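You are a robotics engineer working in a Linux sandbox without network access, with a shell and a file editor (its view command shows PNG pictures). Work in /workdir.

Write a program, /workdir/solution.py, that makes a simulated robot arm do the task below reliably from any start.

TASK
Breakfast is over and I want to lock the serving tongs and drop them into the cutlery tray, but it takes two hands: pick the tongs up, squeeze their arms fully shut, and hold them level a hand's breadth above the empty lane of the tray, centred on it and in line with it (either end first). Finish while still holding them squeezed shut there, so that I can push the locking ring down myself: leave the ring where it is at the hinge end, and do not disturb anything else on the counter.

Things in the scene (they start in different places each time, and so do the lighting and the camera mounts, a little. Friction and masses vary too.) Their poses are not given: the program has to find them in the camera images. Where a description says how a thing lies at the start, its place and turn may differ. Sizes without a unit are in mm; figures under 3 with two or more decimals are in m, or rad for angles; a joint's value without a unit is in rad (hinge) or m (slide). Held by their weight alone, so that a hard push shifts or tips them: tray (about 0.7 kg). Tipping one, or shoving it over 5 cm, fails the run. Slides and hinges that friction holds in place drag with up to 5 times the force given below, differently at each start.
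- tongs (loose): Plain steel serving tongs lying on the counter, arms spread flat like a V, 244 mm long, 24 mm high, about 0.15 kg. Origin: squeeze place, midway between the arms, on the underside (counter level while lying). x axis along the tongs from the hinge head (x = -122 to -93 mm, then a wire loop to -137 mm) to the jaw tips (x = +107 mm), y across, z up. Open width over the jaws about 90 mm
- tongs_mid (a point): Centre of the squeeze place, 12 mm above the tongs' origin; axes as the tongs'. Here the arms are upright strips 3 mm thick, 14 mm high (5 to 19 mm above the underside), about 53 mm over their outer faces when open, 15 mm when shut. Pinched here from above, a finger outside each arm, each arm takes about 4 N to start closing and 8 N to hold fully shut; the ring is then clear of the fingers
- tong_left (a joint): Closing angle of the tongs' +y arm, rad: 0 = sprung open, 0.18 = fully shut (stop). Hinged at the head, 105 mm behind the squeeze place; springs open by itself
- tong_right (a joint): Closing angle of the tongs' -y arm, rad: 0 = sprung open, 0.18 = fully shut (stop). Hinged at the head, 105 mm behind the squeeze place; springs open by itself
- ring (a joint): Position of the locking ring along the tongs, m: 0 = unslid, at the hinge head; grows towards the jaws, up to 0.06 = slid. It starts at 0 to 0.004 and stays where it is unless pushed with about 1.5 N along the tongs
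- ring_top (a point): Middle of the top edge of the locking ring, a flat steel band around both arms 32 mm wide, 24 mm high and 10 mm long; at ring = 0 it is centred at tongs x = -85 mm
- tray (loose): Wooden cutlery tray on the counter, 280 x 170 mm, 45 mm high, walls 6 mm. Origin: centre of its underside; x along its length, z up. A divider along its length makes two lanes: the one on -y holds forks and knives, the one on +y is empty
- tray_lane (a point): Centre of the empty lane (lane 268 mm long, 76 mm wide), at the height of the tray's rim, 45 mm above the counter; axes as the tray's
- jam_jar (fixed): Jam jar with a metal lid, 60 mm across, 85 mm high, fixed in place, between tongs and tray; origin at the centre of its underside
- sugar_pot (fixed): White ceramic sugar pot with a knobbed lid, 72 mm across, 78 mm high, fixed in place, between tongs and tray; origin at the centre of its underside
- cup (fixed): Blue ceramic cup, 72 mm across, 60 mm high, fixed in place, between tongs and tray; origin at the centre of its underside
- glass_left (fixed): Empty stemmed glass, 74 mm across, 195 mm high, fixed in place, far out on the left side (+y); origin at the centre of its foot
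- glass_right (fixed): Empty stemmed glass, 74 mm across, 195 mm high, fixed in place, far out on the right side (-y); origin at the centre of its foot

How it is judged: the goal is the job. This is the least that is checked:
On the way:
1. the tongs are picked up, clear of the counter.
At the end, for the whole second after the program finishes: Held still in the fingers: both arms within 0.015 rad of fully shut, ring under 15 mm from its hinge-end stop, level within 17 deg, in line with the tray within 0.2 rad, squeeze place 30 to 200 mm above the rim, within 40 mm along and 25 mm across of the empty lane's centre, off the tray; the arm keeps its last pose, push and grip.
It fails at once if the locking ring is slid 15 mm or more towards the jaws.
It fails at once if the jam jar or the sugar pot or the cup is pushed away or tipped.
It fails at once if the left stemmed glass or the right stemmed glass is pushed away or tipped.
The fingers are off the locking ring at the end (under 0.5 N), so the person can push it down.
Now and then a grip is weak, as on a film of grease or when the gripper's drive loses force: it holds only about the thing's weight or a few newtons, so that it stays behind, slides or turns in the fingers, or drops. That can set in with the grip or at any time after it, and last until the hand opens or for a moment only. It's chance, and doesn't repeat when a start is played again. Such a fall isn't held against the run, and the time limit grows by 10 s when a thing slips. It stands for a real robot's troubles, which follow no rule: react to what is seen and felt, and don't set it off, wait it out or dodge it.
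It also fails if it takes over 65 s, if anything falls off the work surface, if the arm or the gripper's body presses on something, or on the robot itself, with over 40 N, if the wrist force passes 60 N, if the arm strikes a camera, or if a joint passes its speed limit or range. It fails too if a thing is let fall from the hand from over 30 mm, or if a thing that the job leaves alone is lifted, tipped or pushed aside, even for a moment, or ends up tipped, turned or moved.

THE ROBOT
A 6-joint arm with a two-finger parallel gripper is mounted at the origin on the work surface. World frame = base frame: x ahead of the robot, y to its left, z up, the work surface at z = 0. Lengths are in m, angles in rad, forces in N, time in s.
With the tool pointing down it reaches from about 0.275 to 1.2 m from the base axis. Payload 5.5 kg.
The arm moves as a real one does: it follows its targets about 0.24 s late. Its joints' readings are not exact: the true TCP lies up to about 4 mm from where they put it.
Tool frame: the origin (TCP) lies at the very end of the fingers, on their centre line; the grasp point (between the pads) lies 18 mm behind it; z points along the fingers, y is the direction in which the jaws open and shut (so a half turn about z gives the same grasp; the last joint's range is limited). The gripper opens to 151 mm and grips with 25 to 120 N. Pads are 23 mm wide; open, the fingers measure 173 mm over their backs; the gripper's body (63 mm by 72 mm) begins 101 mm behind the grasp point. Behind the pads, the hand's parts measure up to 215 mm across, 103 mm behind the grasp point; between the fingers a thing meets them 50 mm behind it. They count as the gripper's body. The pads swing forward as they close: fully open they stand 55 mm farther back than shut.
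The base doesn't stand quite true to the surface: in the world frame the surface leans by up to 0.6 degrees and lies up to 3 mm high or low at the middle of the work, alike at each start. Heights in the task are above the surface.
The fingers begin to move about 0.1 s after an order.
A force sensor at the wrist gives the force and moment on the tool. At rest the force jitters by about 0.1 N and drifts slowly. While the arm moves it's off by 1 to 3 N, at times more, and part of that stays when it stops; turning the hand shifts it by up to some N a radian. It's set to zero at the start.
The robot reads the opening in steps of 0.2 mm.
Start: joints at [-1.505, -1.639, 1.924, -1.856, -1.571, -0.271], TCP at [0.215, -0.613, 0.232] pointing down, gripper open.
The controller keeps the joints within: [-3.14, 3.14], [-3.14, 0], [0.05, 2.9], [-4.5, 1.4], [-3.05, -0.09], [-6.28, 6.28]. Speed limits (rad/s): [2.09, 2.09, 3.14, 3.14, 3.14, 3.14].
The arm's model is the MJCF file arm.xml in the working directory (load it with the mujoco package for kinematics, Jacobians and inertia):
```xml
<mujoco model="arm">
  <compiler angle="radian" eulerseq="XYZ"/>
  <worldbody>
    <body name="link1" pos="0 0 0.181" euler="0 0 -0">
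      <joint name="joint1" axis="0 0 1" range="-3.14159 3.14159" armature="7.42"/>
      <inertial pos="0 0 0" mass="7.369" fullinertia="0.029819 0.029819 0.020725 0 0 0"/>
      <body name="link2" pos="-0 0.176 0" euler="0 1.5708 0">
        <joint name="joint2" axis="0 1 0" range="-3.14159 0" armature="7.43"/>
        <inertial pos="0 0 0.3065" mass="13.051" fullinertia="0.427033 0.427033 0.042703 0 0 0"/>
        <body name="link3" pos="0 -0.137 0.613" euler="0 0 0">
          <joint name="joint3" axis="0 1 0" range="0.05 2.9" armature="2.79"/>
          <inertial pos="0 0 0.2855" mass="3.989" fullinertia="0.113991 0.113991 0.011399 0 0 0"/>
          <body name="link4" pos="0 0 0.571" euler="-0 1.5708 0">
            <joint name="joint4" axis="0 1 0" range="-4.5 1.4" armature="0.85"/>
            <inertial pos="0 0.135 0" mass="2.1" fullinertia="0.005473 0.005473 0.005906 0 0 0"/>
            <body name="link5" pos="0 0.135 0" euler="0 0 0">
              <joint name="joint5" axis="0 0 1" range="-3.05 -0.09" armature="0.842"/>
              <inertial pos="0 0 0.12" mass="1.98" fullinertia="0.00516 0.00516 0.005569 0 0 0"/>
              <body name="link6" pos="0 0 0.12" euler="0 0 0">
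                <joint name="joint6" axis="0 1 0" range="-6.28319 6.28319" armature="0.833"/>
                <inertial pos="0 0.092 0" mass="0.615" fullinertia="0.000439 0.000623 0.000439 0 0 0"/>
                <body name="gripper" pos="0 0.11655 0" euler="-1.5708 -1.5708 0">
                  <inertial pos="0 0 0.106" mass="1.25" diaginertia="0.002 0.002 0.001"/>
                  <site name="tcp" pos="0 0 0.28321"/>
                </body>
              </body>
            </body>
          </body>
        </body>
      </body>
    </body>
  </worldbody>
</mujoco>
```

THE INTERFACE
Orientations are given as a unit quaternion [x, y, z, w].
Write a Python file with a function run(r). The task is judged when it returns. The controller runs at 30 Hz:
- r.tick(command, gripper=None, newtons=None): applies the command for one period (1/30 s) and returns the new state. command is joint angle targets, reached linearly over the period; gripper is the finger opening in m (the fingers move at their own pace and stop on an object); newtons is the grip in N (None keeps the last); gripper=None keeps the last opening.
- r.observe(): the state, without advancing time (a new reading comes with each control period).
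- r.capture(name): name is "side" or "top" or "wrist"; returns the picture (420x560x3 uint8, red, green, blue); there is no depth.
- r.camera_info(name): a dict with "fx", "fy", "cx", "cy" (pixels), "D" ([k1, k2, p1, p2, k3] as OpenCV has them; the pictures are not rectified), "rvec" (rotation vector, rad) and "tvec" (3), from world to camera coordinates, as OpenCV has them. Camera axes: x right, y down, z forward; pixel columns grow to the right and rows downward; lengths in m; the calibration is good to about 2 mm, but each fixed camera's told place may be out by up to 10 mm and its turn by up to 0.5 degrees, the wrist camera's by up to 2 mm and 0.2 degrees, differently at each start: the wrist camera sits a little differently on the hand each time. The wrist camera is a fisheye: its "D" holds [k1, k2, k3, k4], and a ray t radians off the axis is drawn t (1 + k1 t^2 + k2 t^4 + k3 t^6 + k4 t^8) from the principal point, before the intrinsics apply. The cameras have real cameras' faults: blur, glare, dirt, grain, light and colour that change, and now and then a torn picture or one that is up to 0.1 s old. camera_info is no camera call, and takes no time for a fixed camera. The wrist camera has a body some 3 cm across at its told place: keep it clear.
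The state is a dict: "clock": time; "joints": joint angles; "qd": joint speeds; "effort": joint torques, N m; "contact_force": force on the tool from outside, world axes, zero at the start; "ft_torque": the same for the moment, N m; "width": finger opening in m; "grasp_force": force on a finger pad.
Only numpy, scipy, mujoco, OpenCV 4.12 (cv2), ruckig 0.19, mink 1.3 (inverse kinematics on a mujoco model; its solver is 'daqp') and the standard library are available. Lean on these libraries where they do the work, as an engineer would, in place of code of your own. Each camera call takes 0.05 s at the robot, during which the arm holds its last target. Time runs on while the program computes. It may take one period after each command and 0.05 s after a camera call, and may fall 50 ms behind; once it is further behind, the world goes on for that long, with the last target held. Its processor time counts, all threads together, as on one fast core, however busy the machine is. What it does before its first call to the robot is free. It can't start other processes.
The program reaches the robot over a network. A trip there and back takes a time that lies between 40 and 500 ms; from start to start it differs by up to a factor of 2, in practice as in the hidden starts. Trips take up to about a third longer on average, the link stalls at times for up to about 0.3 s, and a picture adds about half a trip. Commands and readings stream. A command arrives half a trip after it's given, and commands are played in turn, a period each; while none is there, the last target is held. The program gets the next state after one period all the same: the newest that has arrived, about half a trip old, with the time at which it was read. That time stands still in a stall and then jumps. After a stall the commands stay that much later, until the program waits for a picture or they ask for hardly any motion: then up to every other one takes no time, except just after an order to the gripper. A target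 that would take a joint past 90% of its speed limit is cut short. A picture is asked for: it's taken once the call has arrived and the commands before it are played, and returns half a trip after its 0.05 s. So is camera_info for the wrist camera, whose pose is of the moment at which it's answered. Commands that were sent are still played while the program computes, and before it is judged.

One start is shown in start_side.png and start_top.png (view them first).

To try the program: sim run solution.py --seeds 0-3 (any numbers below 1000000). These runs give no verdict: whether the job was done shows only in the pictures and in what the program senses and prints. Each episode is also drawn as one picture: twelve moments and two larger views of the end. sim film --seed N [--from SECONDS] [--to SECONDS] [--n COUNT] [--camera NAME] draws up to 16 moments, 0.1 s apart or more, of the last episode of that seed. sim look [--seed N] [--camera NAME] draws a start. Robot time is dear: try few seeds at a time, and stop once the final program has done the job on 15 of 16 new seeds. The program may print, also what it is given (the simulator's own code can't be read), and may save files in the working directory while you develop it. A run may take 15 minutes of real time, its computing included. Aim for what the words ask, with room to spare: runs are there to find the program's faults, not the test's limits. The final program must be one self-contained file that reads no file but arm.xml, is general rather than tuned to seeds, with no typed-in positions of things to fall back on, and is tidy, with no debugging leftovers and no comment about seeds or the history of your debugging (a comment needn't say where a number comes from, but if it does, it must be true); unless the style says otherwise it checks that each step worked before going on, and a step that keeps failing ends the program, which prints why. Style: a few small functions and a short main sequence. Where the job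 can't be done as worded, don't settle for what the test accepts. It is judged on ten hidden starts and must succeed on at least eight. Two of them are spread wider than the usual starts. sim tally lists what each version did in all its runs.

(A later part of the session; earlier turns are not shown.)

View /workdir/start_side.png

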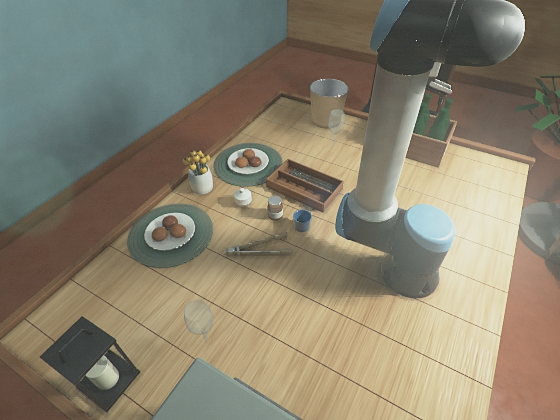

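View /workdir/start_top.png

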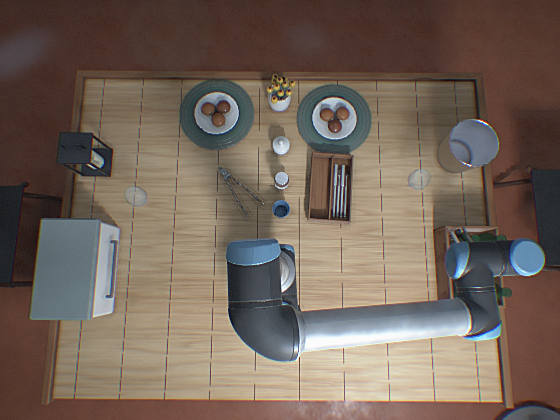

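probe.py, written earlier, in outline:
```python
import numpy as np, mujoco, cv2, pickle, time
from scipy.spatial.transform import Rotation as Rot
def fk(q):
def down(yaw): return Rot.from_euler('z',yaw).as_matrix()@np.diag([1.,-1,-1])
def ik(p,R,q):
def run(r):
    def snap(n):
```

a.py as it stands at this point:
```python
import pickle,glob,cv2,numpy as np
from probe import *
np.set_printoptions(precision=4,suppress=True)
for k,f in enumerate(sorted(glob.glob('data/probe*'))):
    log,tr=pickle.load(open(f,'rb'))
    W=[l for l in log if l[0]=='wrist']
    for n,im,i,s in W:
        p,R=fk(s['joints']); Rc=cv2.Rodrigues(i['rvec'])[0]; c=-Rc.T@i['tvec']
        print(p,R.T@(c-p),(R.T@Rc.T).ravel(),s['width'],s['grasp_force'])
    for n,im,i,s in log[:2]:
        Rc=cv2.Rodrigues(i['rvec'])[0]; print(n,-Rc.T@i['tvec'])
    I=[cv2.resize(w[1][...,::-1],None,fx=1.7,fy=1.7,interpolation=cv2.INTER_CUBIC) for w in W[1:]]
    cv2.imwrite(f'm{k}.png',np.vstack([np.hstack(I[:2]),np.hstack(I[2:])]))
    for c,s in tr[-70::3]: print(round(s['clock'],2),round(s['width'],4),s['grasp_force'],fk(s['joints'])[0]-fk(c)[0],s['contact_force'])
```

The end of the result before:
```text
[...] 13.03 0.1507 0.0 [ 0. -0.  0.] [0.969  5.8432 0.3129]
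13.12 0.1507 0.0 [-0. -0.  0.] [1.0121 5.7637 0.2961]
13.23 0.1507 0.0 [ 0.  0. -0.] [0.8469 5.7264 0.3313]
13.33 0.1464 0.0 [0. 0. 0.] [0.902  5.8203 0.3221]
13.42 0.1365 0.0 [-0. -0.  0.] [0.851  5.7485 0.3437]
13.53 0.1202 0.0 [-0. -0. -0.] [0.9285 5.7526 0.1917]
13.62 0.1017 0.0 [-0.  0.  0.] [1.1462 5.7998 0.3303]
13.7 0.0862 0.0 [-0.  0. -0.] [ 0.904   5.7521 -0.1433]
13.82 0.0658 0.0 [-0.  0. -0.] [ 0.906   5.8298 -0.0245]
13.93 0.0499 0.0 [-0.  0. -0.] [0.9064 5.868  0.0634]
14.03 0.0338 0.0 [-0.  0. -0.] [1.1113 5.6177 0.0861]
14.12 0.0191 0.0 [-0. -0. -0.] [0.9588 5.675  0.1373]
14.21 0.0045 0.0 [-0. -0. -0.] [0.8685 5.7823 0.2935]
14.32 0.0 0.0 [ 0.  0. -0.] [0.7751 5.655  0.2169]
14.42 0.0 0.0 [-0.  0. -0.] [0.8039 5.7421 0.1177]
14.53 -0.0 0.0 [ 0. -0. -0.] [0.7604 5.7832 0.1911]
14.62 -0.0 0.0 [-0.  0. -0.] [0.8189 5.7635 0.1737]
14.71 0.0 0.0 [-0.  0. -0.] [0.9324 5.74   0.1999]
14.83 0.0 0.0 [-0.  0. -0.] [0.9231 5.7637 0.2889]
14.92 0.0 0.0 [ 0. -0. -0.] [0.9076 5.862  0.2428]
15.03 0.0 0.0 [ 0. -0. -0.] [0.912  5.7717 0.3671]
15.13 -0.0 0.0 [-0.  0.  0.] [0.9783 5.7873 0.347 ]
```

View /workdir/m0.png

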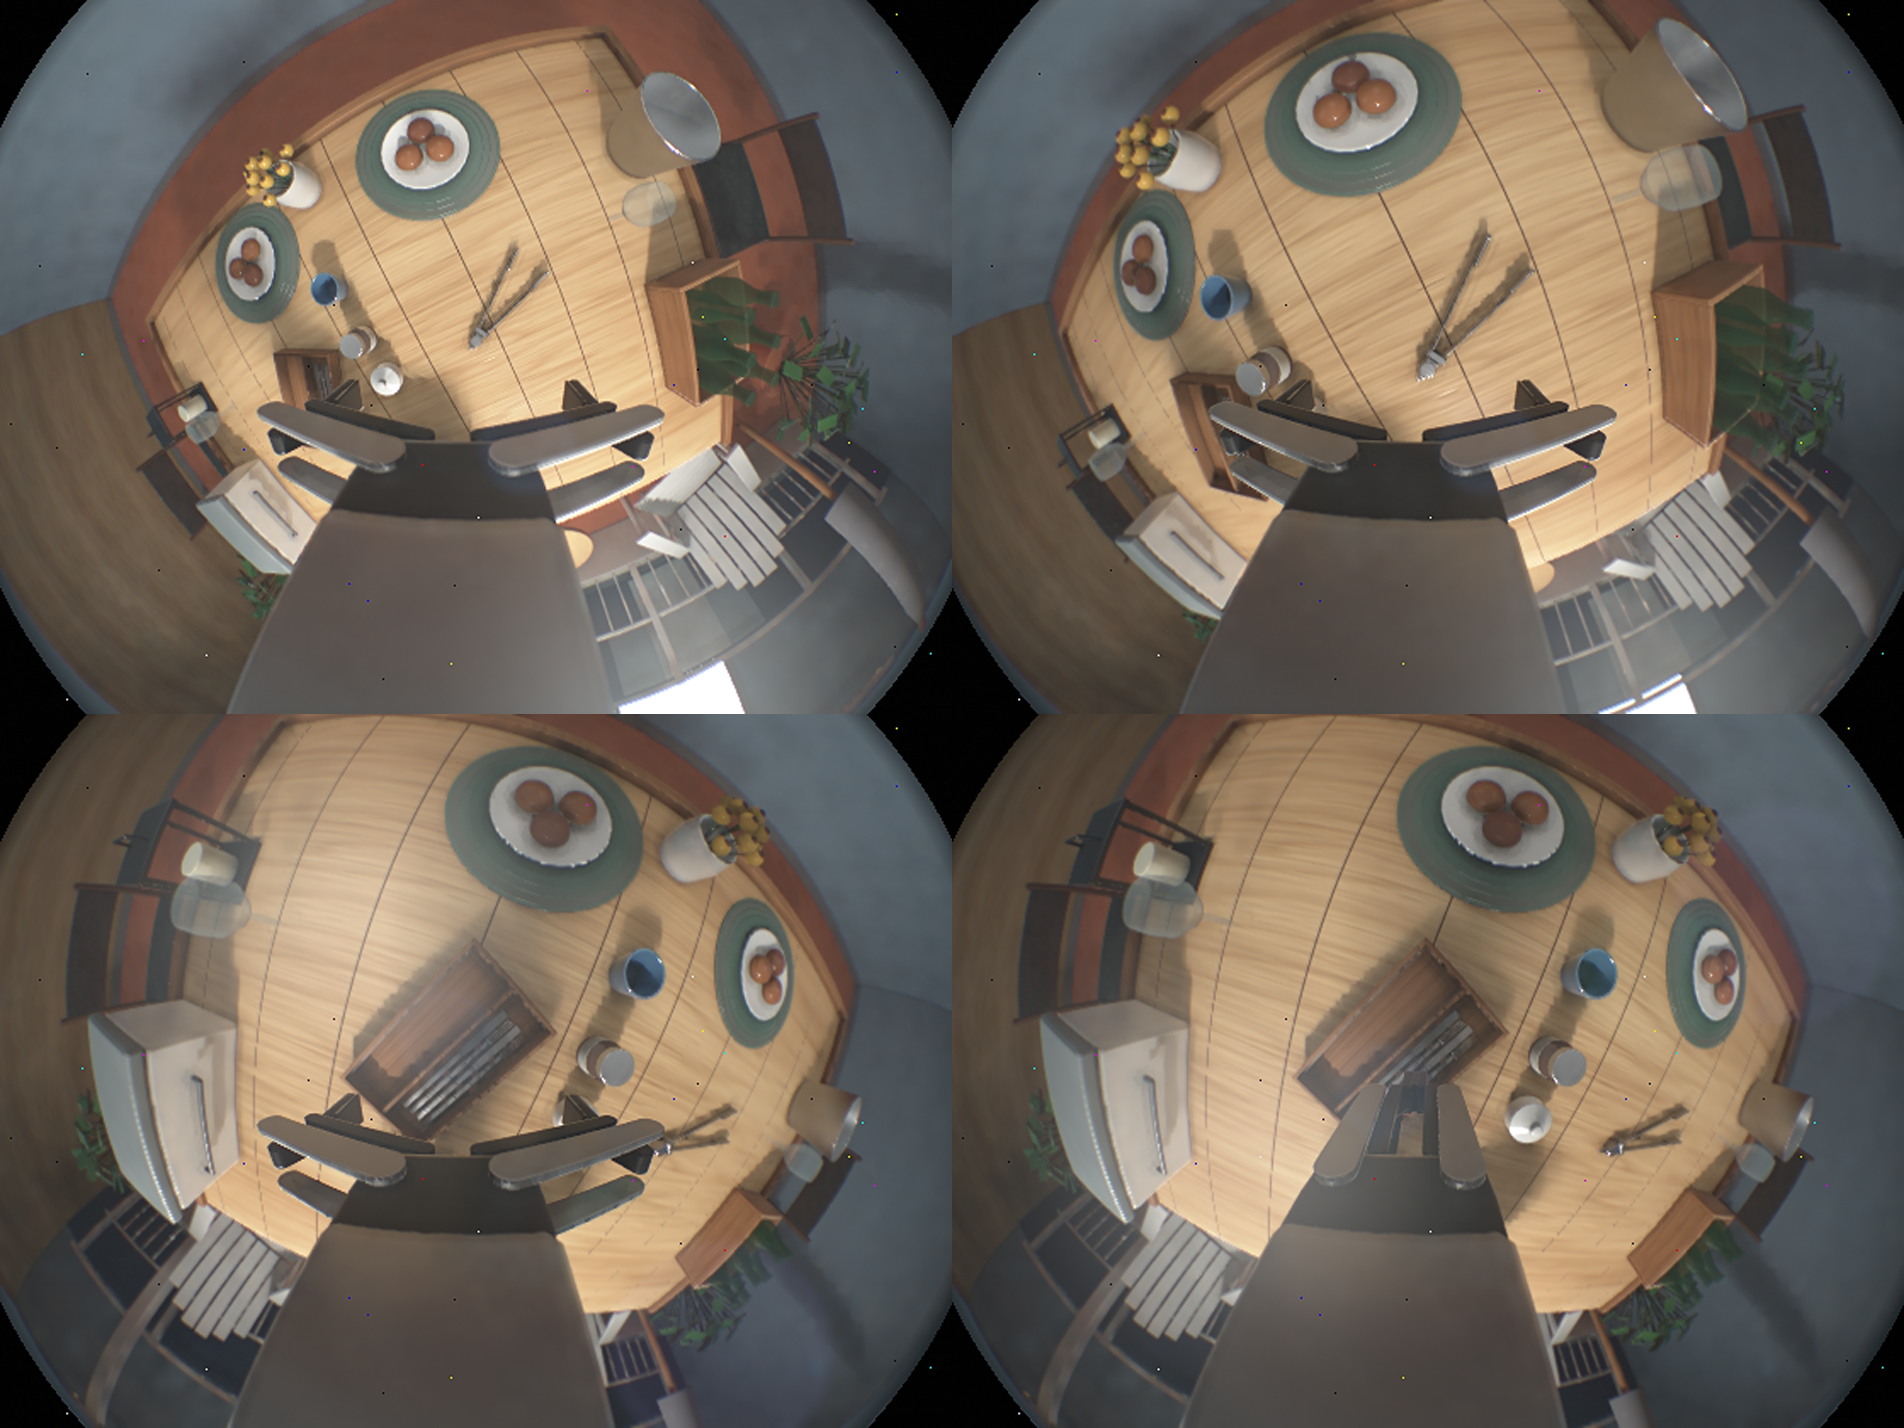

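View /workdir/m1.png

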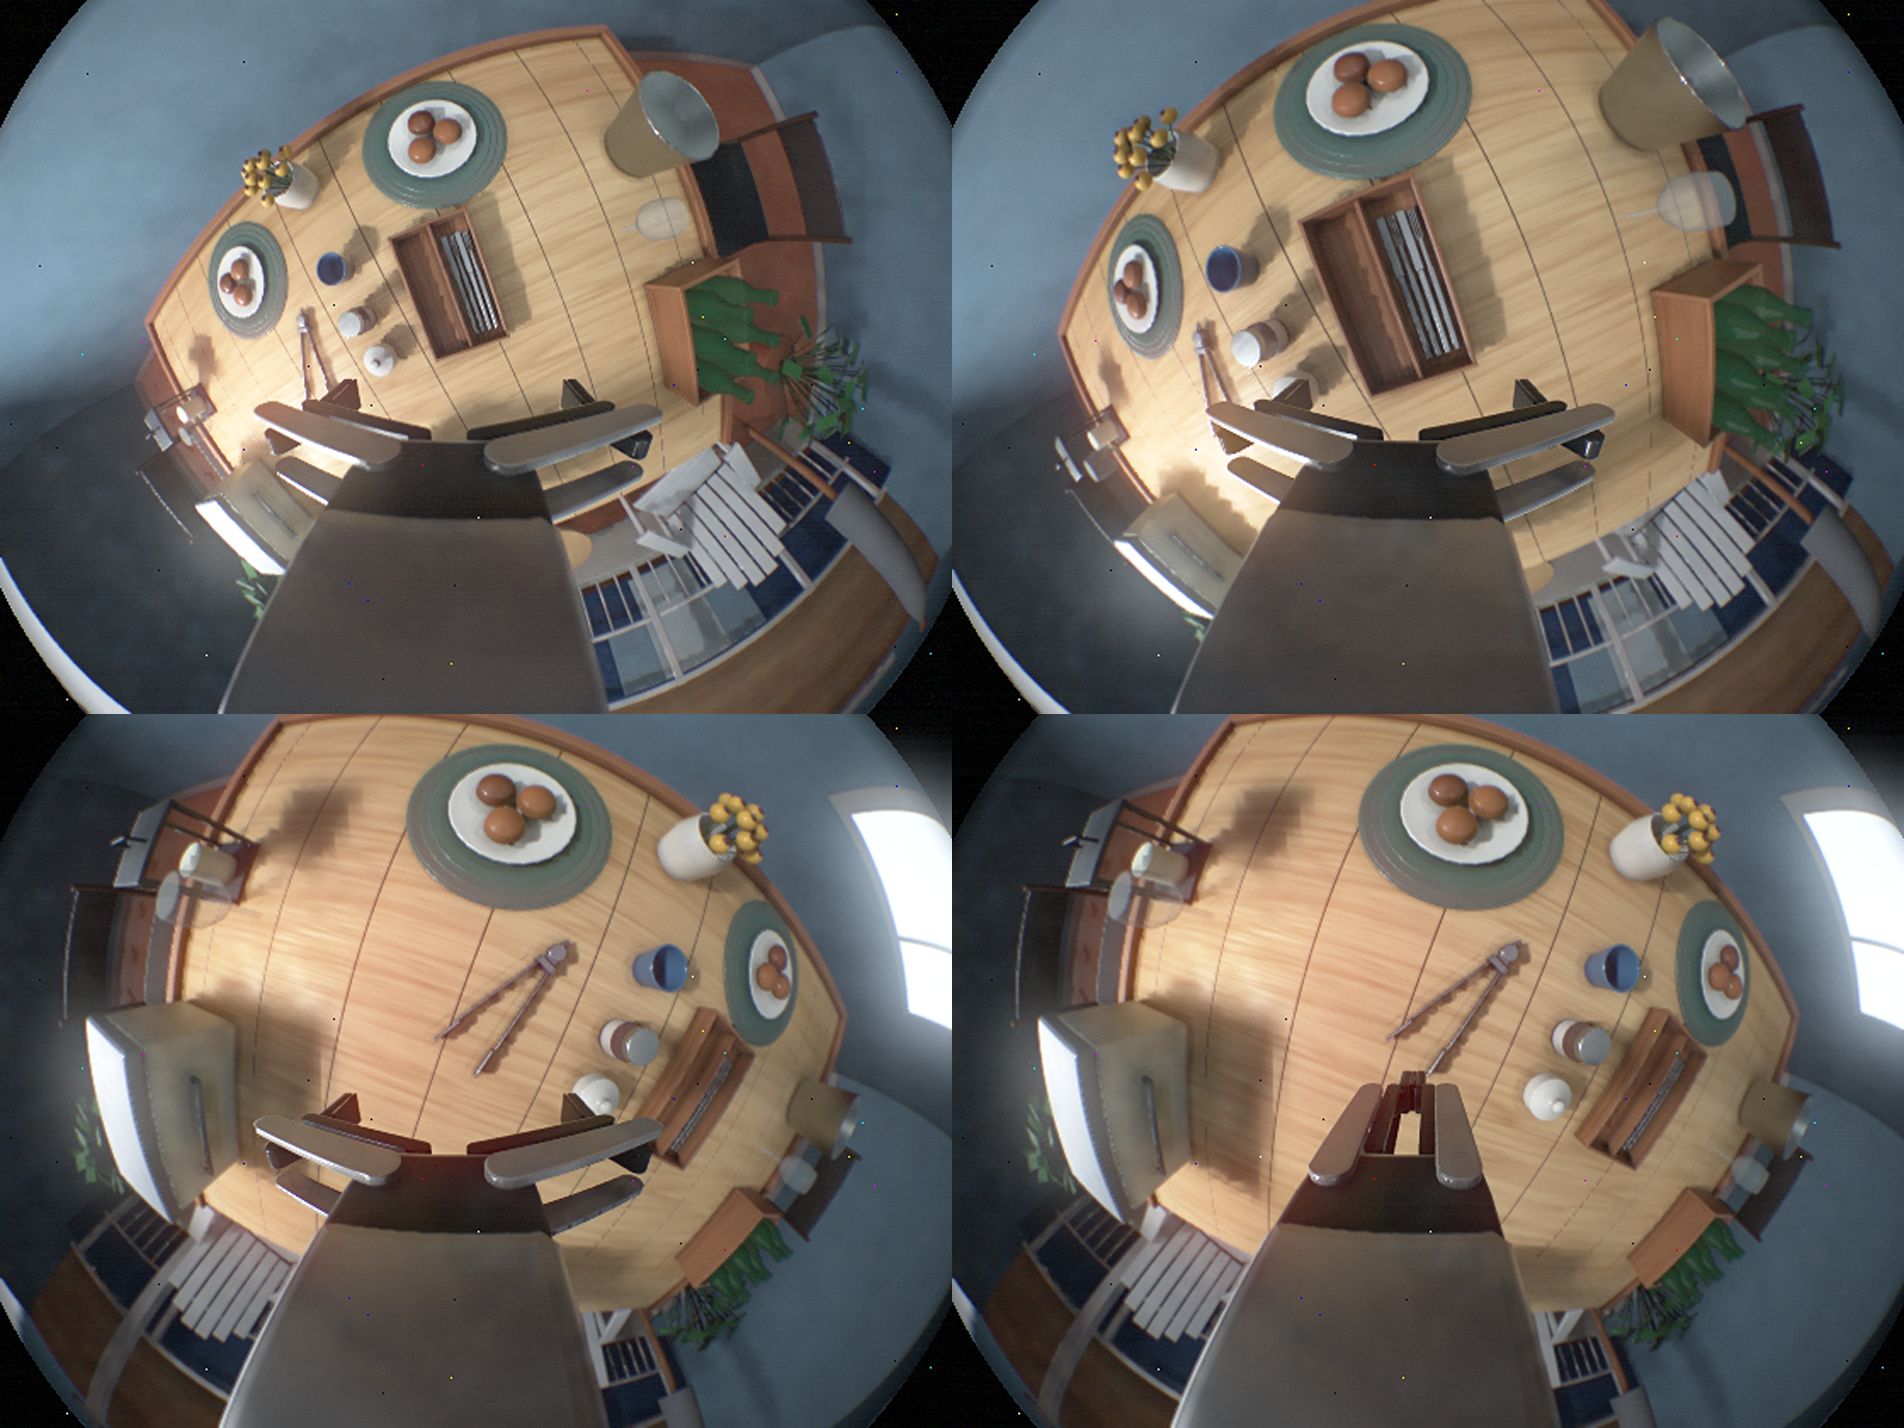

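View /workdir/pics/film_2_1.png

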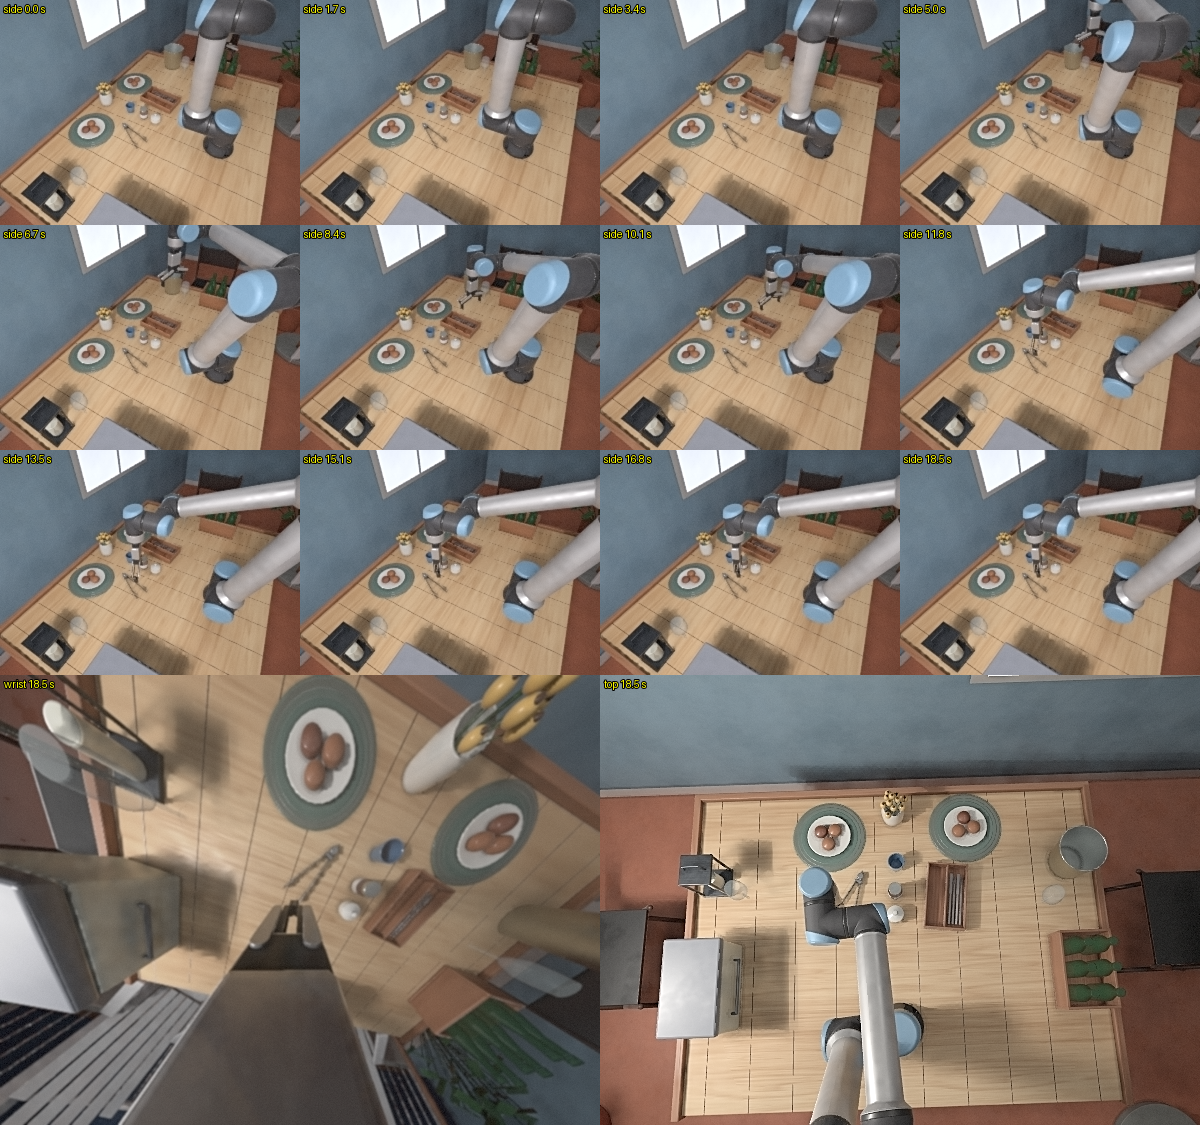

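```bash
cd /workdir; cat > a.py <<'E'
import pickle,glob,cv2,numpy as np
from probe import *
def proj(i,P):
    c=P@cv2.Rodrigues(i['rvec'])[0].T+i['tvec']; D=i['D']
    if len(D)==4:
        r=np.hypot(c[...,0],c[...,1]);t=np.arctan2(r,c[...,2]);s=t*(1+D[0]*t**2+D[1]*t**4)/r
    else: s=1/c[...,2]
    return np.stack([c[...,0]*s*i['fx']+i['cx'],c[...,1]*s*i['fy']+i['cy']],-1).astype(np.float32)
rows=[]
for k,f in enumerate(sorted(glob.glob('data/probe*'))):
    log,tr=pickle.load(open(f,'rb'))
    for n,im,i,s in (log[0],log[4+k]):
        X,Y=np.meshgrid(np.arange(.75,.25,-.001),np.arange(.5,-.5,-.001),indexing='ij')
        u=proj(i,np.stack([X,Y,X*0+.012],-1))
        o=cv2.remap(im,u,None,cv2.INTER_CUBIC); L=np.log(o+8.)
        c=np.clip((L[...,0]*.5+L[...,1]*.5-L[...,2])*350,0,255).astype(np.uint8)
        rows.append(np.hstack([o[...,::-1],cv2.cvtColor(c,cv2.COLOR_GRAY2BGR)]))
cv2.imwrite('m.png',np.vstack(rows))
E
python a.py
```

View /workdir/m.png

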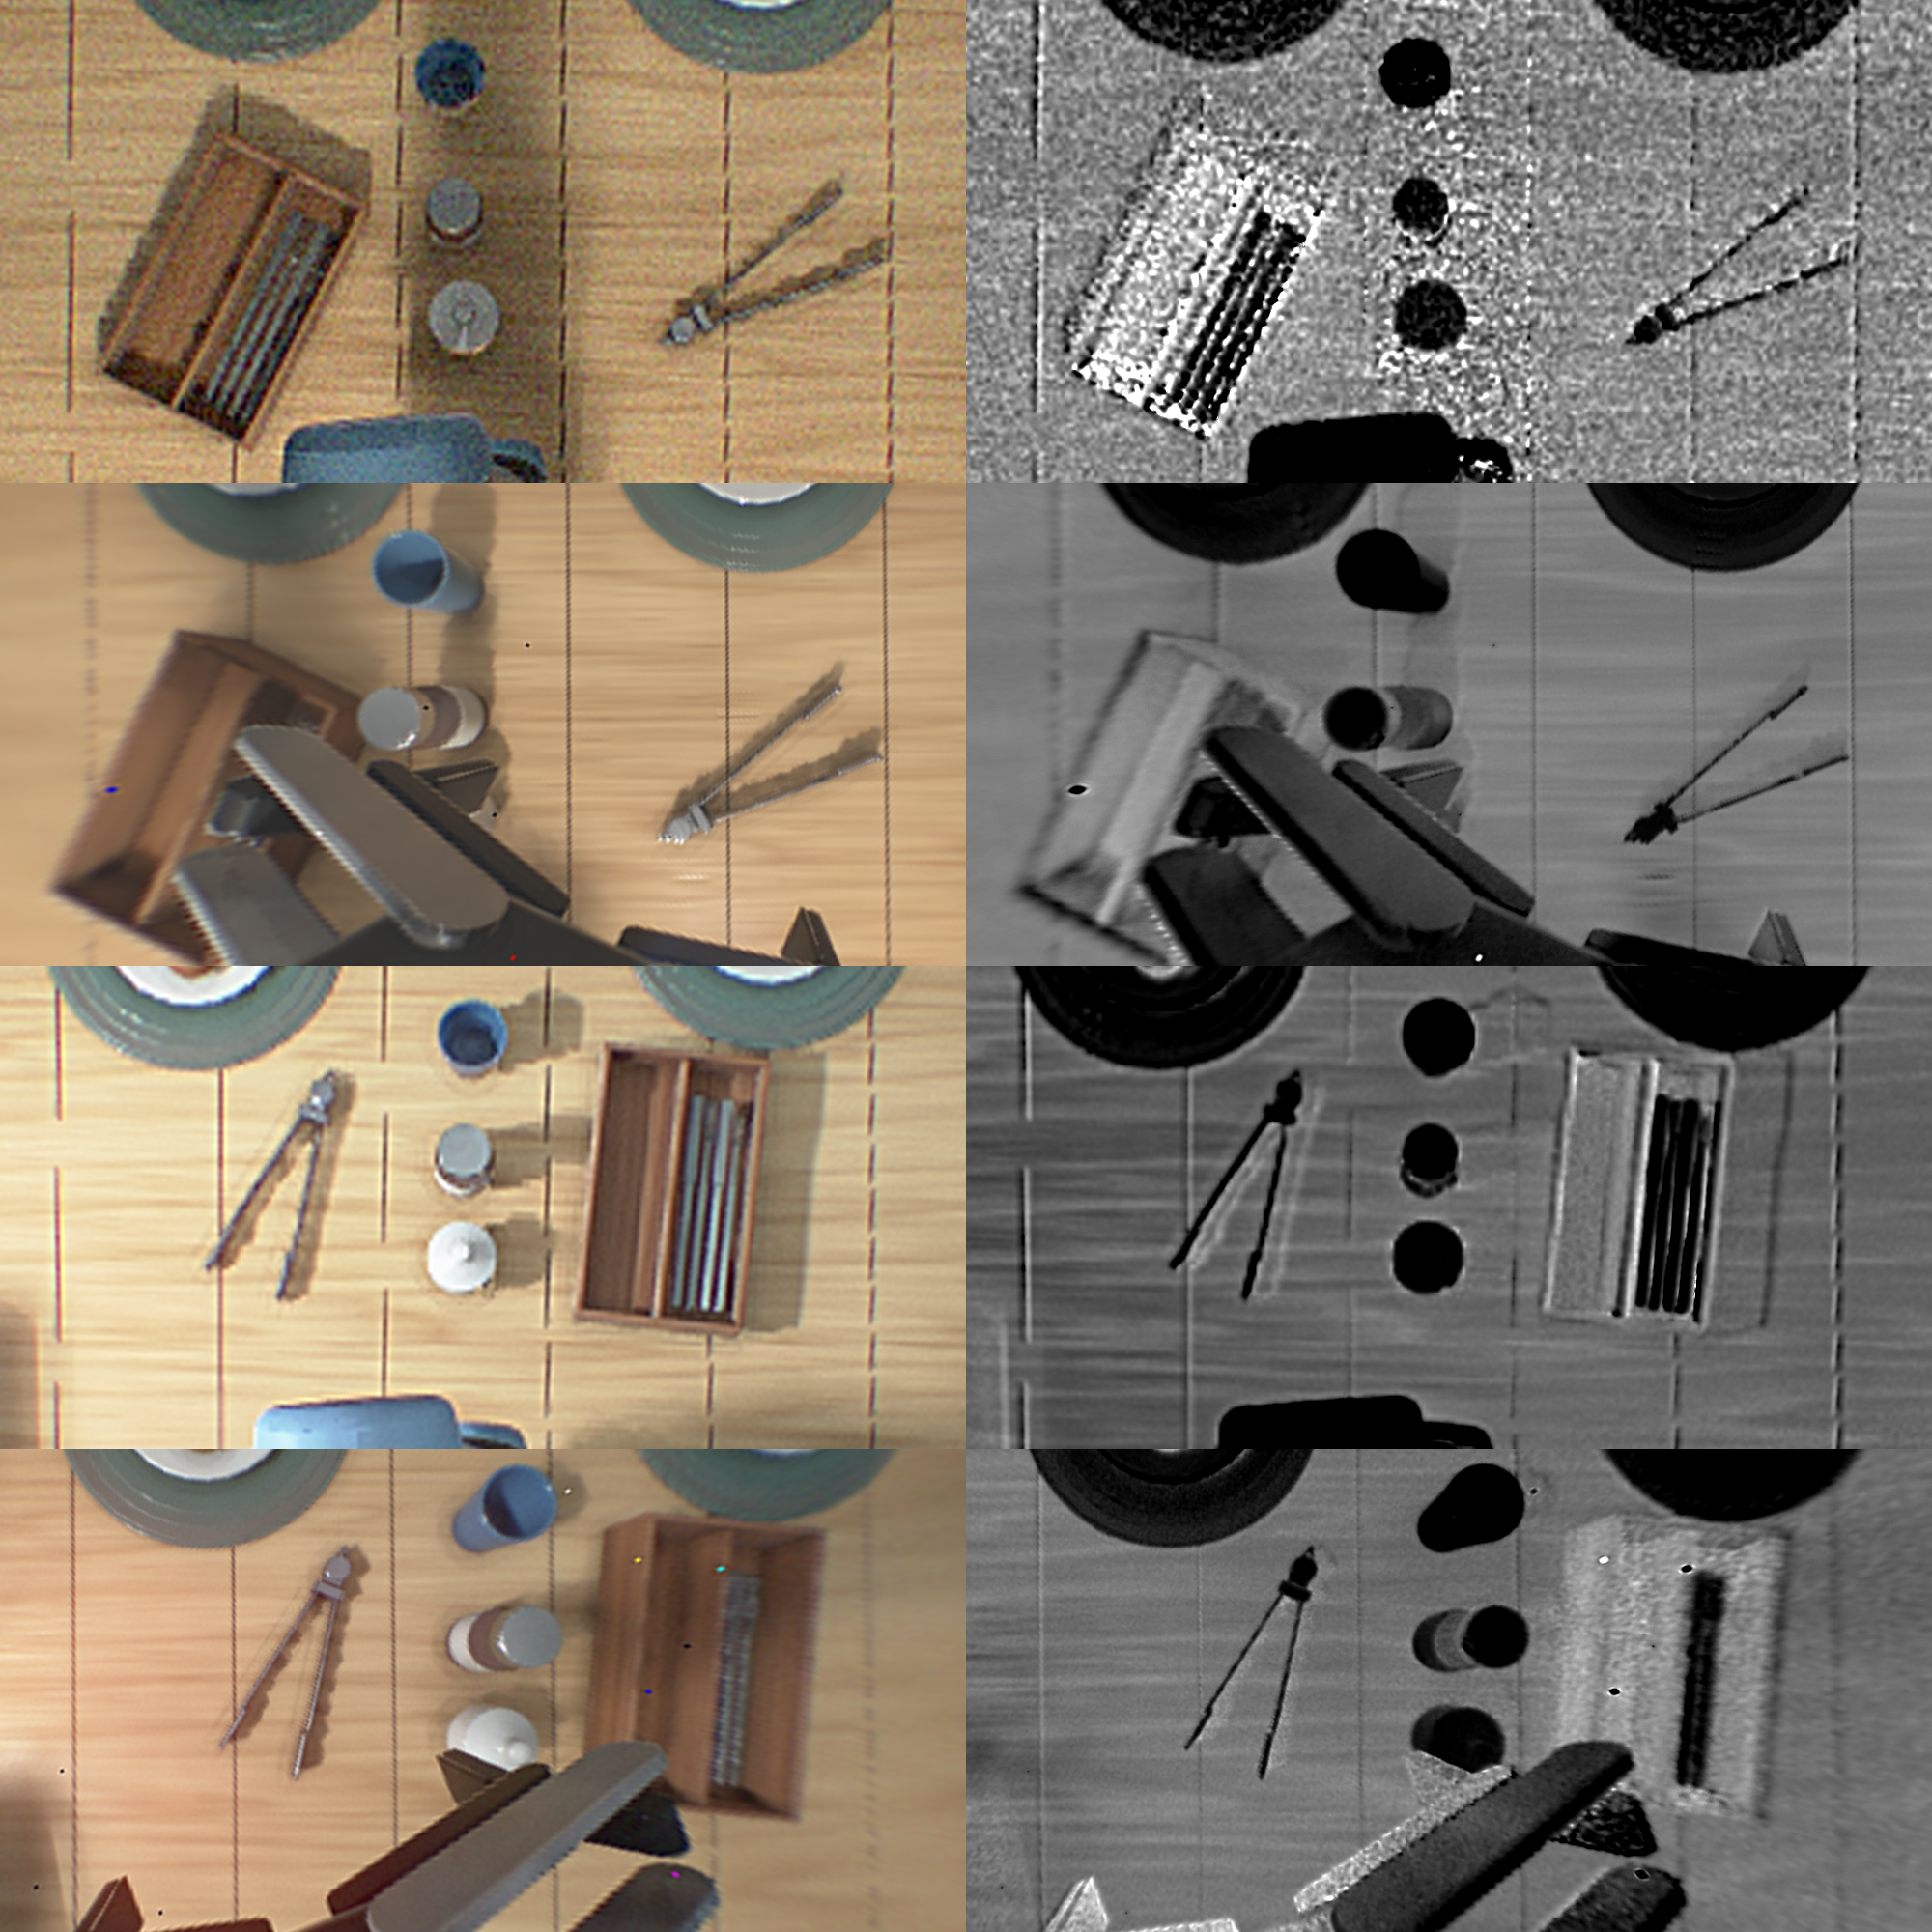

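```bash
cd /workdir; sed -i 's/c=np.clip((L\[...,0\]\*.5+L\[...,1\]\*.5-L\[...,2\])\*350/c=np.clip((L[...,0]-L[...,1])*400/; s/log\[4+k\]/log[3+2*(1-k)]/' a.py; python a.py
```

View /workdir/m.png

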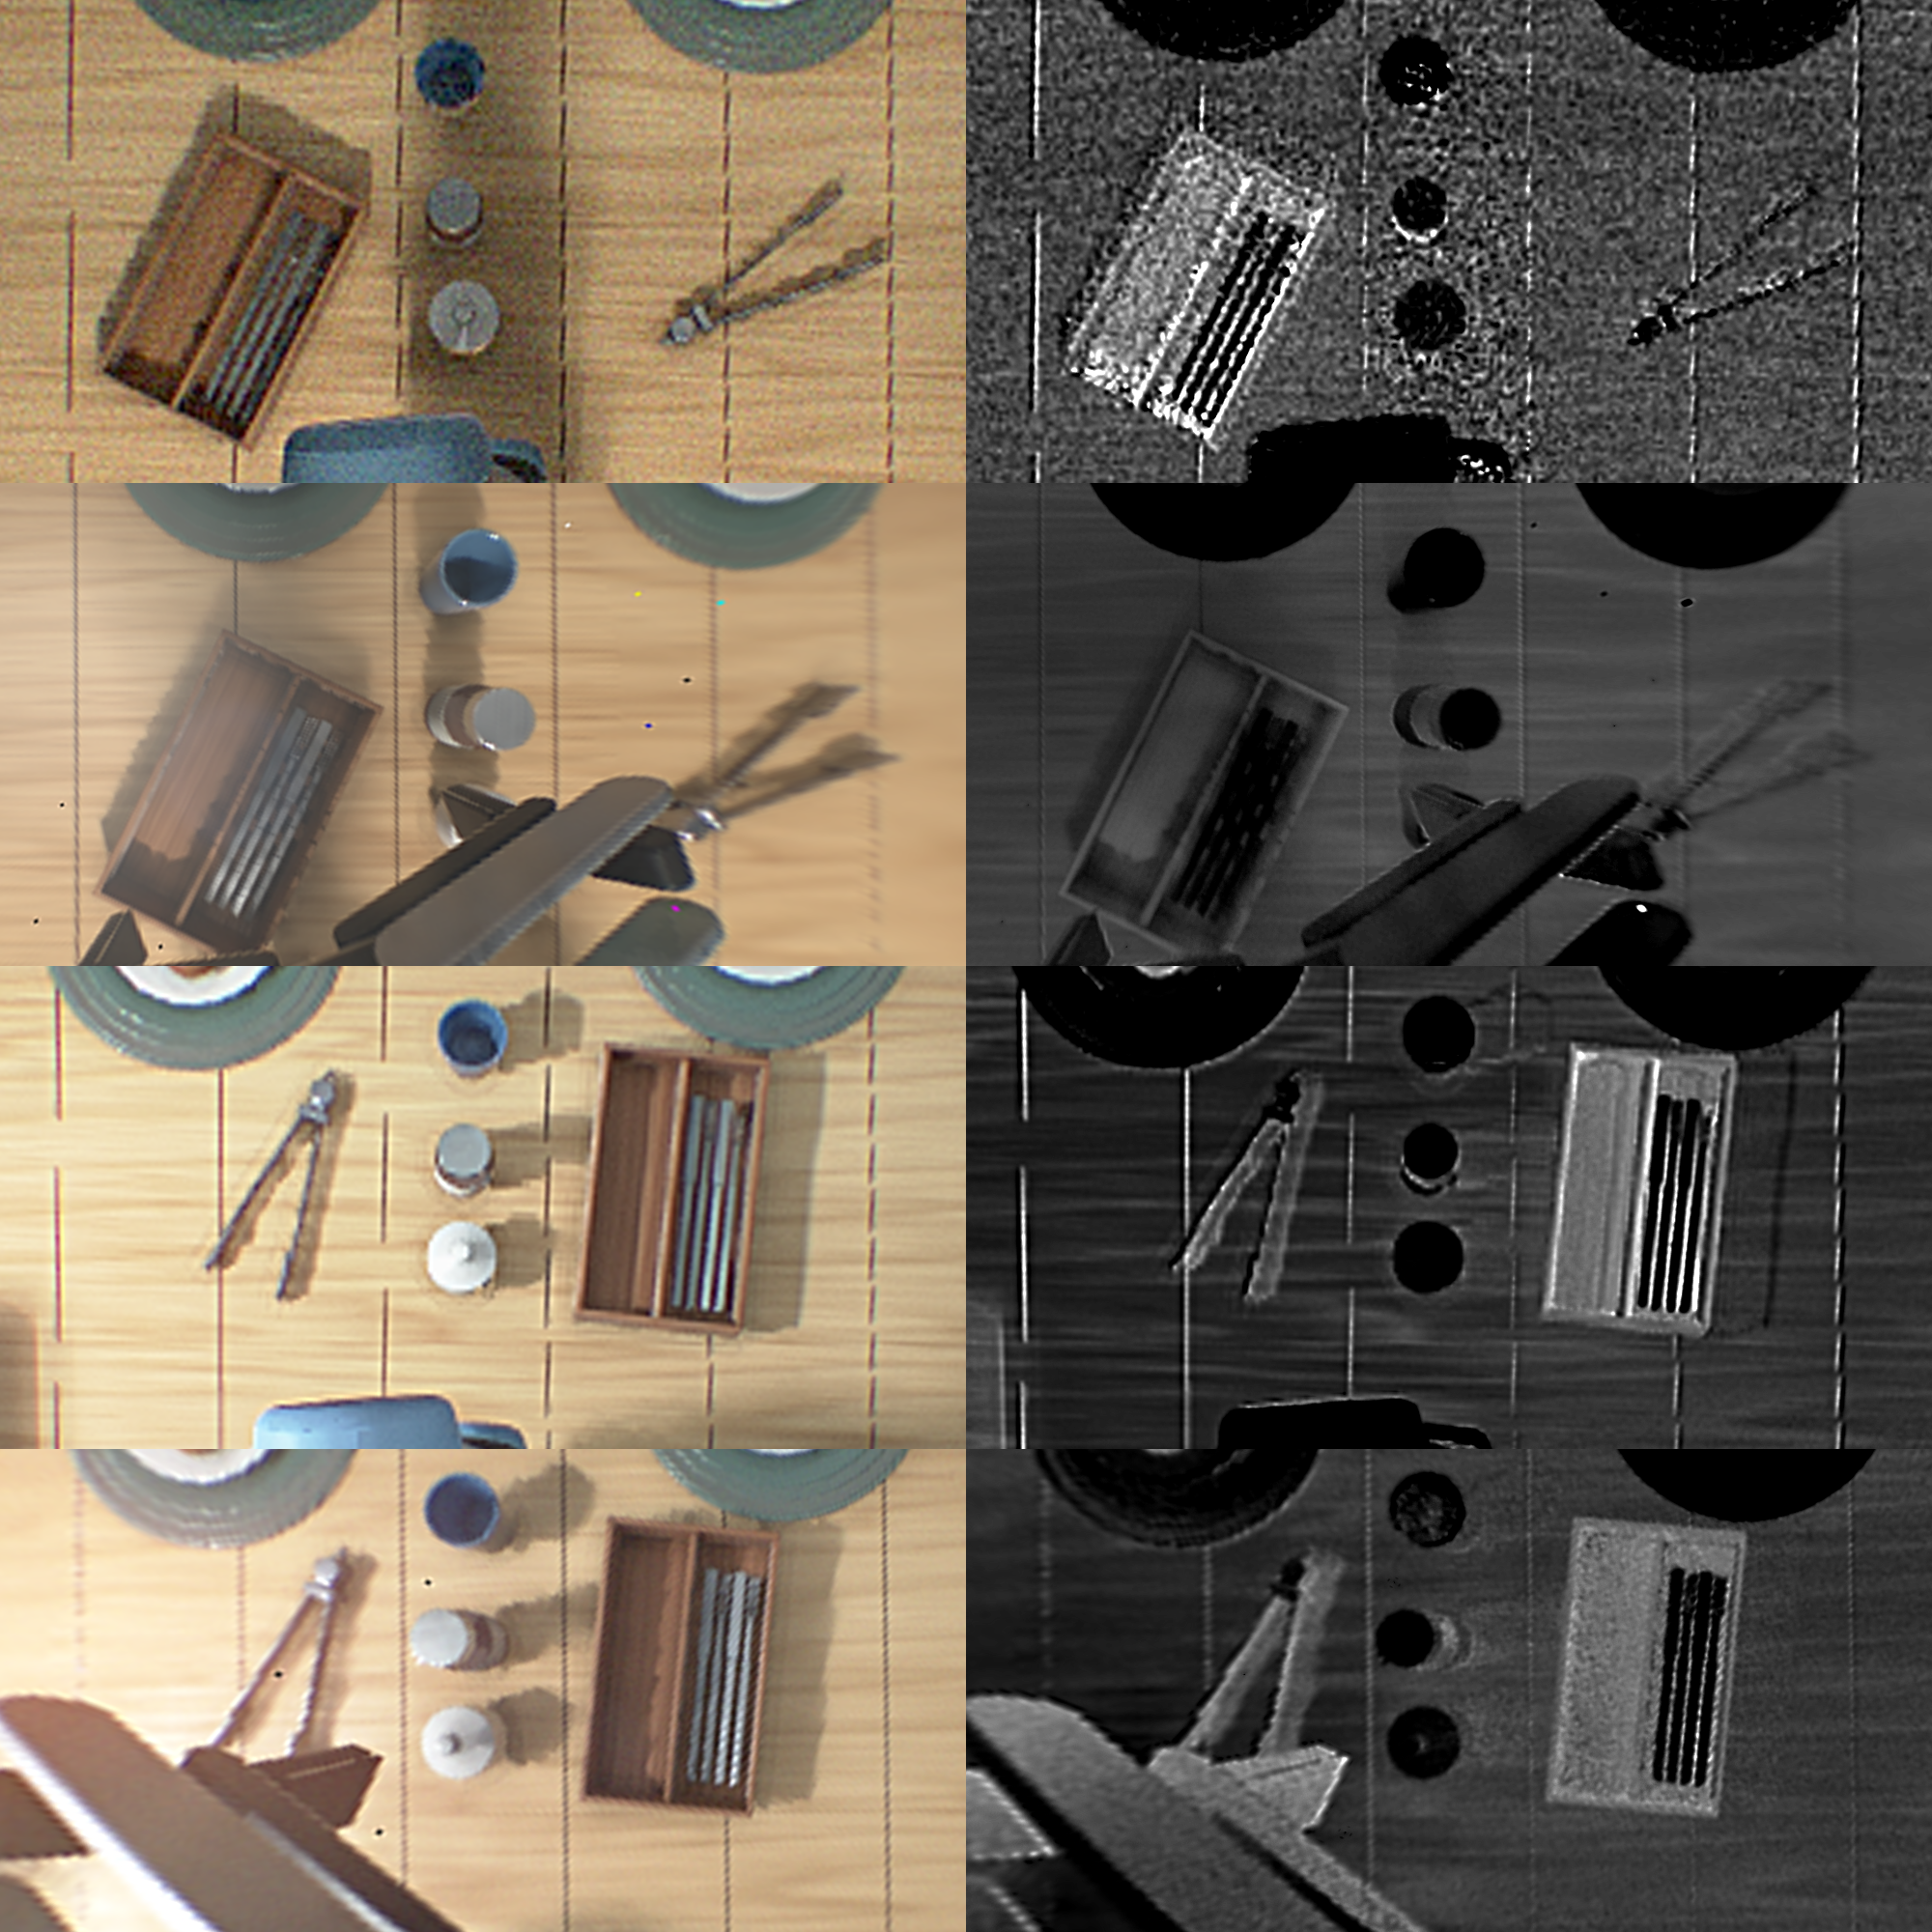

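```bash
cd /workdir; cat > vis.py <<'E'
from collections import namedtuple
import cv2, numpy as np
cv2.setNumThreads(1)
Shot = namedtuple("Shot", "image info")
Match = namedtuple("Match", "score xy yaw")
Thing = namedtuple("Thing", "name height extent paint cue")

def turn(yaw):
    c, s = np.cos(yaw), np.sin(yaw)
    return np.array([[c, -s, 0], [s, c, 0], [0, 0, 1]])

def plane_view(shot, origin, axes, half, step):
    """Resample a picture on a plane; columns run along its x axis and rows along its y axis."""
    info = shot.info
    lens = np.array([[info["fx"], 0, info["cx"]], [0, info["fy"], info["cy"]], [0, 0, 1]])
    rot = cv2.Rodrigues(np.asarray(info["rvec"], float))[0]
    n = np.round(np.array(half) / step).astype(int)
    corner = origin - axes[:, :2] @ n * step
    to_ray = np.column_stack([rot @ axes[:, :2] * step, rot @ corner + np.ravel(info["tvec"])])
    model = cv2.fisheye if len(info["D"]) == 4 else cv2
    maps = model.initUndistortRectifyMap(lens, np.asarray(info["D"], float), np.linalg.inv(to_ray),
                                         np.eye(3), tuple(map(int, 2 * n + 1)), cv2.CV_32FC1)
    return cv2.remap(shot.image.astype(np.float32), *maps, cv2.INTER_LINEAR, borderMode=cv2.BORDER_REPLICATE)

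def blur(a, sigma):
    return cv2.GaussianBlur(a, (0, 0), sigma)

def steel_cue(view, step):
    """How much less yellow a spot is than the wood around it; shadows hardly show in this."""
    red, green, blue = cv2.split(np.log(view + 8))
    yellow = blur((red + green) / 2 - blue, 0.0015 / step)
    wood = cv2.medianBlur(np.uint8(np.clip(yellow * 200, 0, 255)), int(0.03 / step) * 2 + 1) / np.float32(200)
    return np.clip((wood - yellow) / np.maximum(wood, 0.15), -0.1, 0.4) * np.clip(wood / 0.1 - 1, 0, 1)

def tray_cue(view, step):
    red, green, _ = cv2.split(np.log(view + 8))
    redness = red - green
    redness = np.maximum(redness, np.median(redness) - 0.06)
    return blur(redness, 0.002 / step) - blur(redness, 0.015 / step)

def paint_tongs(x, y):
    arms = (abs(abs(y) - 0.025 - 0.18 * x) < 0.0025) & (x > -0.1) & (x < 0.107)
    head = np.hypot(x + 0.1075, y) < 0.014
    ring = (abs(x + 0.083) < 0.005) & (abs(y) < 0.016)
    return blur(np.float32(arms | head | ring), 2)

def paint_tray(x, y):
    box = (abs(x) < 0.14) & (abs(y) < 0.085)
    walls = box & ((abs(x) > 0.134) | (abs(y) > 0.079) | (abs(y) < 0.003))
    cutlery = (abs(x) < 0.105) & (abs(y + 0.041) < 0.024)
    redness = np.float32(box + 0.3 * walls - 1.0 * cutlery)
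    return blur(redness, 2) - blur(redness, 15)

TONGS = Thing("tongs", 0.016, (0.135, 0.06), paint_tongs, steel_cue)
TRAY = Thing("tray", 0.045, (0.16, 0.105), paint_tray, tray_cue)

def template(thing, step):
    n = np.round(np.array(thing.extent) / step).astype(int)
    x, y = np.meshgrid(np.arange(-200, 201) / 1000, np.arange(-200, 201) / 1000)
    k = step * 1000
    return cv2.warpAffine(thing.paint(x, y), np.array([[k, 0, 200 - k * n[0]], [0, k, 200 - k * n[1]]]),
                          tuple(map(int, 2 * n + 1)), flags=cv2.INTER_LINEAR | cv2.WARP_INVERSE_MAP)

def search(shot, thing, centre, reach, yaws, step):
    """Best fit of the thing's template within reach (x, y) of centre, over the given yaws."""
    pattern = template(thing, step)
    view = plane_view(shot, np.r_[centre, thing.height], np.eye(3), np.add(reach, np.hypot(*thing.extent)), step)
    cue = np.float32(thing.cue(view, step))
    middle = (np.array(cue.shape[::-1]) - 1) / 2
    best = Match(-1, centre, 0)
    for yaw in yaws:
        rot = turn(yaw)[:2, :2]
        n = np.ceil(abs(rot.T) @ reach / step).astype(int)
        size = 2 * n + pattern.shape[::-1]
        turned = cv2.warpAffine(cue, np.column_stack([rot, middle - rot @ (size - 1) / 2]), tuple(map(int, size)),
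                                flags=cv2.INTER_LINEAR | cv2.WARP_INVERSE_MAP)
        _, score, _, at = cv2.minMaxLoc(cv2.matchTemplate(turned, pattern, cv2.TM_CCOEFF_NORMED))
        if score > best.score:
            best = Match(score, centre + rot @ (at - n) * step, yaw)
    return best
E
cat > a.py <<'E'
import pickle,glob,time
from vis import *
np.set_printoptions(precision=4,suppress=True)
C=np.array([.52,0])
for k,f in enumerate(sorted(glob.glob('data/probe*'))):
    log,tr=pickle.load(open(f,'rb'))
    for th in (TONGS,TRAY):
      for j in (0,1,3,4,5):
        n,im,i,s=log[j]; sh=Shot(im,i); t=time.process_time()
        m=search(sh,th,C,(.25,.45),np.arange(0,2*np.pi,.07),.003); t1=time.process_time()
        m2=search(sh,th,m.xy,(.03,.03),m.yaw+np.arange(-.15,.151,.015),.001)
        print(k,th.name,j,n,'%.2f'%m.score,m.xy,'%.2f | %.2f'%(m.yaw,m2.score),m2.xy,'%.3f'%m2.yaw,'t %.2f %.2f'%(t1-t,time.process_time()-t1))
info=log[0][2]
for k in range(1,7):
    sh=Shot(cv2.imread(f'pics/look_{k}.png')[...,::-1],info)
    print(k,[search(sh,th,C,(.25,.45),np.arange(0,2*np.pi,.07),.003) for th in (TONGS,TRAY)])
E
python a.py
```

```text
0 tongs 0 top 1.00 [0.0315 0.0489] 0.49 | 0.04 [0.0321 0.1011] 0.625 t 0.33 0.05
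0 tongs 1 side 0.90 [-0.0926  0.0917] 0.63 | 0.13 [-0.077   0.0978] 0.675 t 0.19 0.05
0 tongs 3 wrist 1.00 [-0.1052  0.1345] 0.63 | 0.15 [-0.0551  0.1278] 0.780 t 0.19 0.05
0 tongs 4 wrist 1.00 [-0.059   0.0153] 0.77 | 0.11 [-0.0984  0.025 ] 0.665 t 0.18 0.05
0 tongs 5 wrist 0.82 [0.1134 0.1692] 2.59 | 0.12 [0.0731 0.1803] 2.680 t 0.19 0.05
0 tray 0 top 0.70 [-0.1129 -0.0813] 0.84 | 0.10 [-0.0789 -0.0739] 0.900 t 0.19 0.08
0 tray 1 side 1.00 [-0.0738 -0.2014] 0.98 | 0.06 [-0.0577 -0.1648] 1.130 t 0.19 0.07
0 tray 3 wrist 1.00 [-0.108   0.1059] 3.85 | 0.15 [-0.1416  0.1297] 4.000 t 0.19 0.08
0 tray 4 wrist 1.00 [-0.0954  0.1494] 5.32 | 0.10 [-0.0899  0.1484] 5.320 t 0.19 0.08
0 tray 5 wrist 0.81 [-0.128   0.1402] 0.63 | 0.12 [-0.0703  0.1257] 0.540 t 0.19 0.08
1 tongs 0 top 1.00 [1.0912 0.1709] 4.20 | 0.05 [1.1414 0.1936] 4.350 t 0.19 0.05
1 tongs 1 side 1.00 [-0.0904  0.1193] 0.63 | 0.12 [-0.1069  0.0748] 0.780 t 0.19 0.05
1 tongs 3 wrist 0.90 [-0.0287 -0.1487] 1.05 | 0.20 [-0.0287 -0.1666] 1.110 t 0.19 0.05
1 tongs 4 wrist 1.00 [ 0.1385 -0.0369] 0.63 | 0.30 [ 0.1142 -0.0735] 0.780 t 0.19 0.05
1 tongs 5 wrist 1.00 [-0.047   0.1361] 0.63 | 0.08 [-0.0138  0.1406] 0.600 t 0.19 0.05
1 tray 0 top 1.00 [-0.0902  0.1741] 5.25 | 0.06 [-0.1408  0.1847] 5.250 t 0.18 0.07
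1 tray 1 side 1.00 [-0.1109 -0.05  ] 5.53 | 0.06 [-0.1125 -0.1061] 5.380 t 0.18 0.07
1 tray 3 wrist 0.99 [-0.1228 -0.1083] 0.91 | 0.13 [-0.118  -0.0769] 1.000 t 0.18 0.08
1 tray 4 wrist 0.83 [-0.1164  0.0523] 0.70 | 0.09 [-0.1548  0.0354] 0.730 t 0.18 0.07
1 tray 5 wrist 1.00 [-0.1413  0.0441] 0.77 | 0.12 [-0.19    0.0321] 0.785 t 0.18 0.07
1 [Match(score=0.8960059285163879, xy=array([-0.0291,  0.1585]), yaw=np.float64(0.56)), Match(score=1.0, xy=array([-0.0873,  0.1587]), yaw=np.float64(5.32))]
2 [Match(score=1.0, xy=array([-0.0228, -0.1741]), yaw=np.float64(0.8400000000000001)), Match(score=0.5049366354942322, xy=array([-0.1153, -0.1447]), yaw=np.float64(0.9800000000000001))]
3 [Match(score=1.0, xy=array([0.0551, 0.051 ]), yaw=np.float64(3.6400000000000006)), Match(score=0.4610290825366974, xy=array([-0.1505, -0.0066]), yaw=np.float64(0.77))]
4 [Match(score=1.0, xy=array([ 1.0175, -0.2431]), yaw=np.float64(0.35000000000000003)), Match(score=0.6586129665374756, xy=array([-0.1428, -0.0852]), yaw=np.float64(0.9100000000000001))]
5 [Match(score=0.8447625041007996, xy=array([-0.0032, -0.2979]), yaw=np.float64(1.1900000000000002)), Match(score=1.0, xy=array([-0.0881,  0.1998]), yaw=np.float64(5.250000000000001))]
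6 [Match(score=1.0, xy=array([-0.017,  0.159]), yaw=np.float64(0.49000000000000005)), Match(score=0.49675703048706055, xy=array([-0.148 , -0.0216]), yaw=np.float64(0.8400000000000001))]
```

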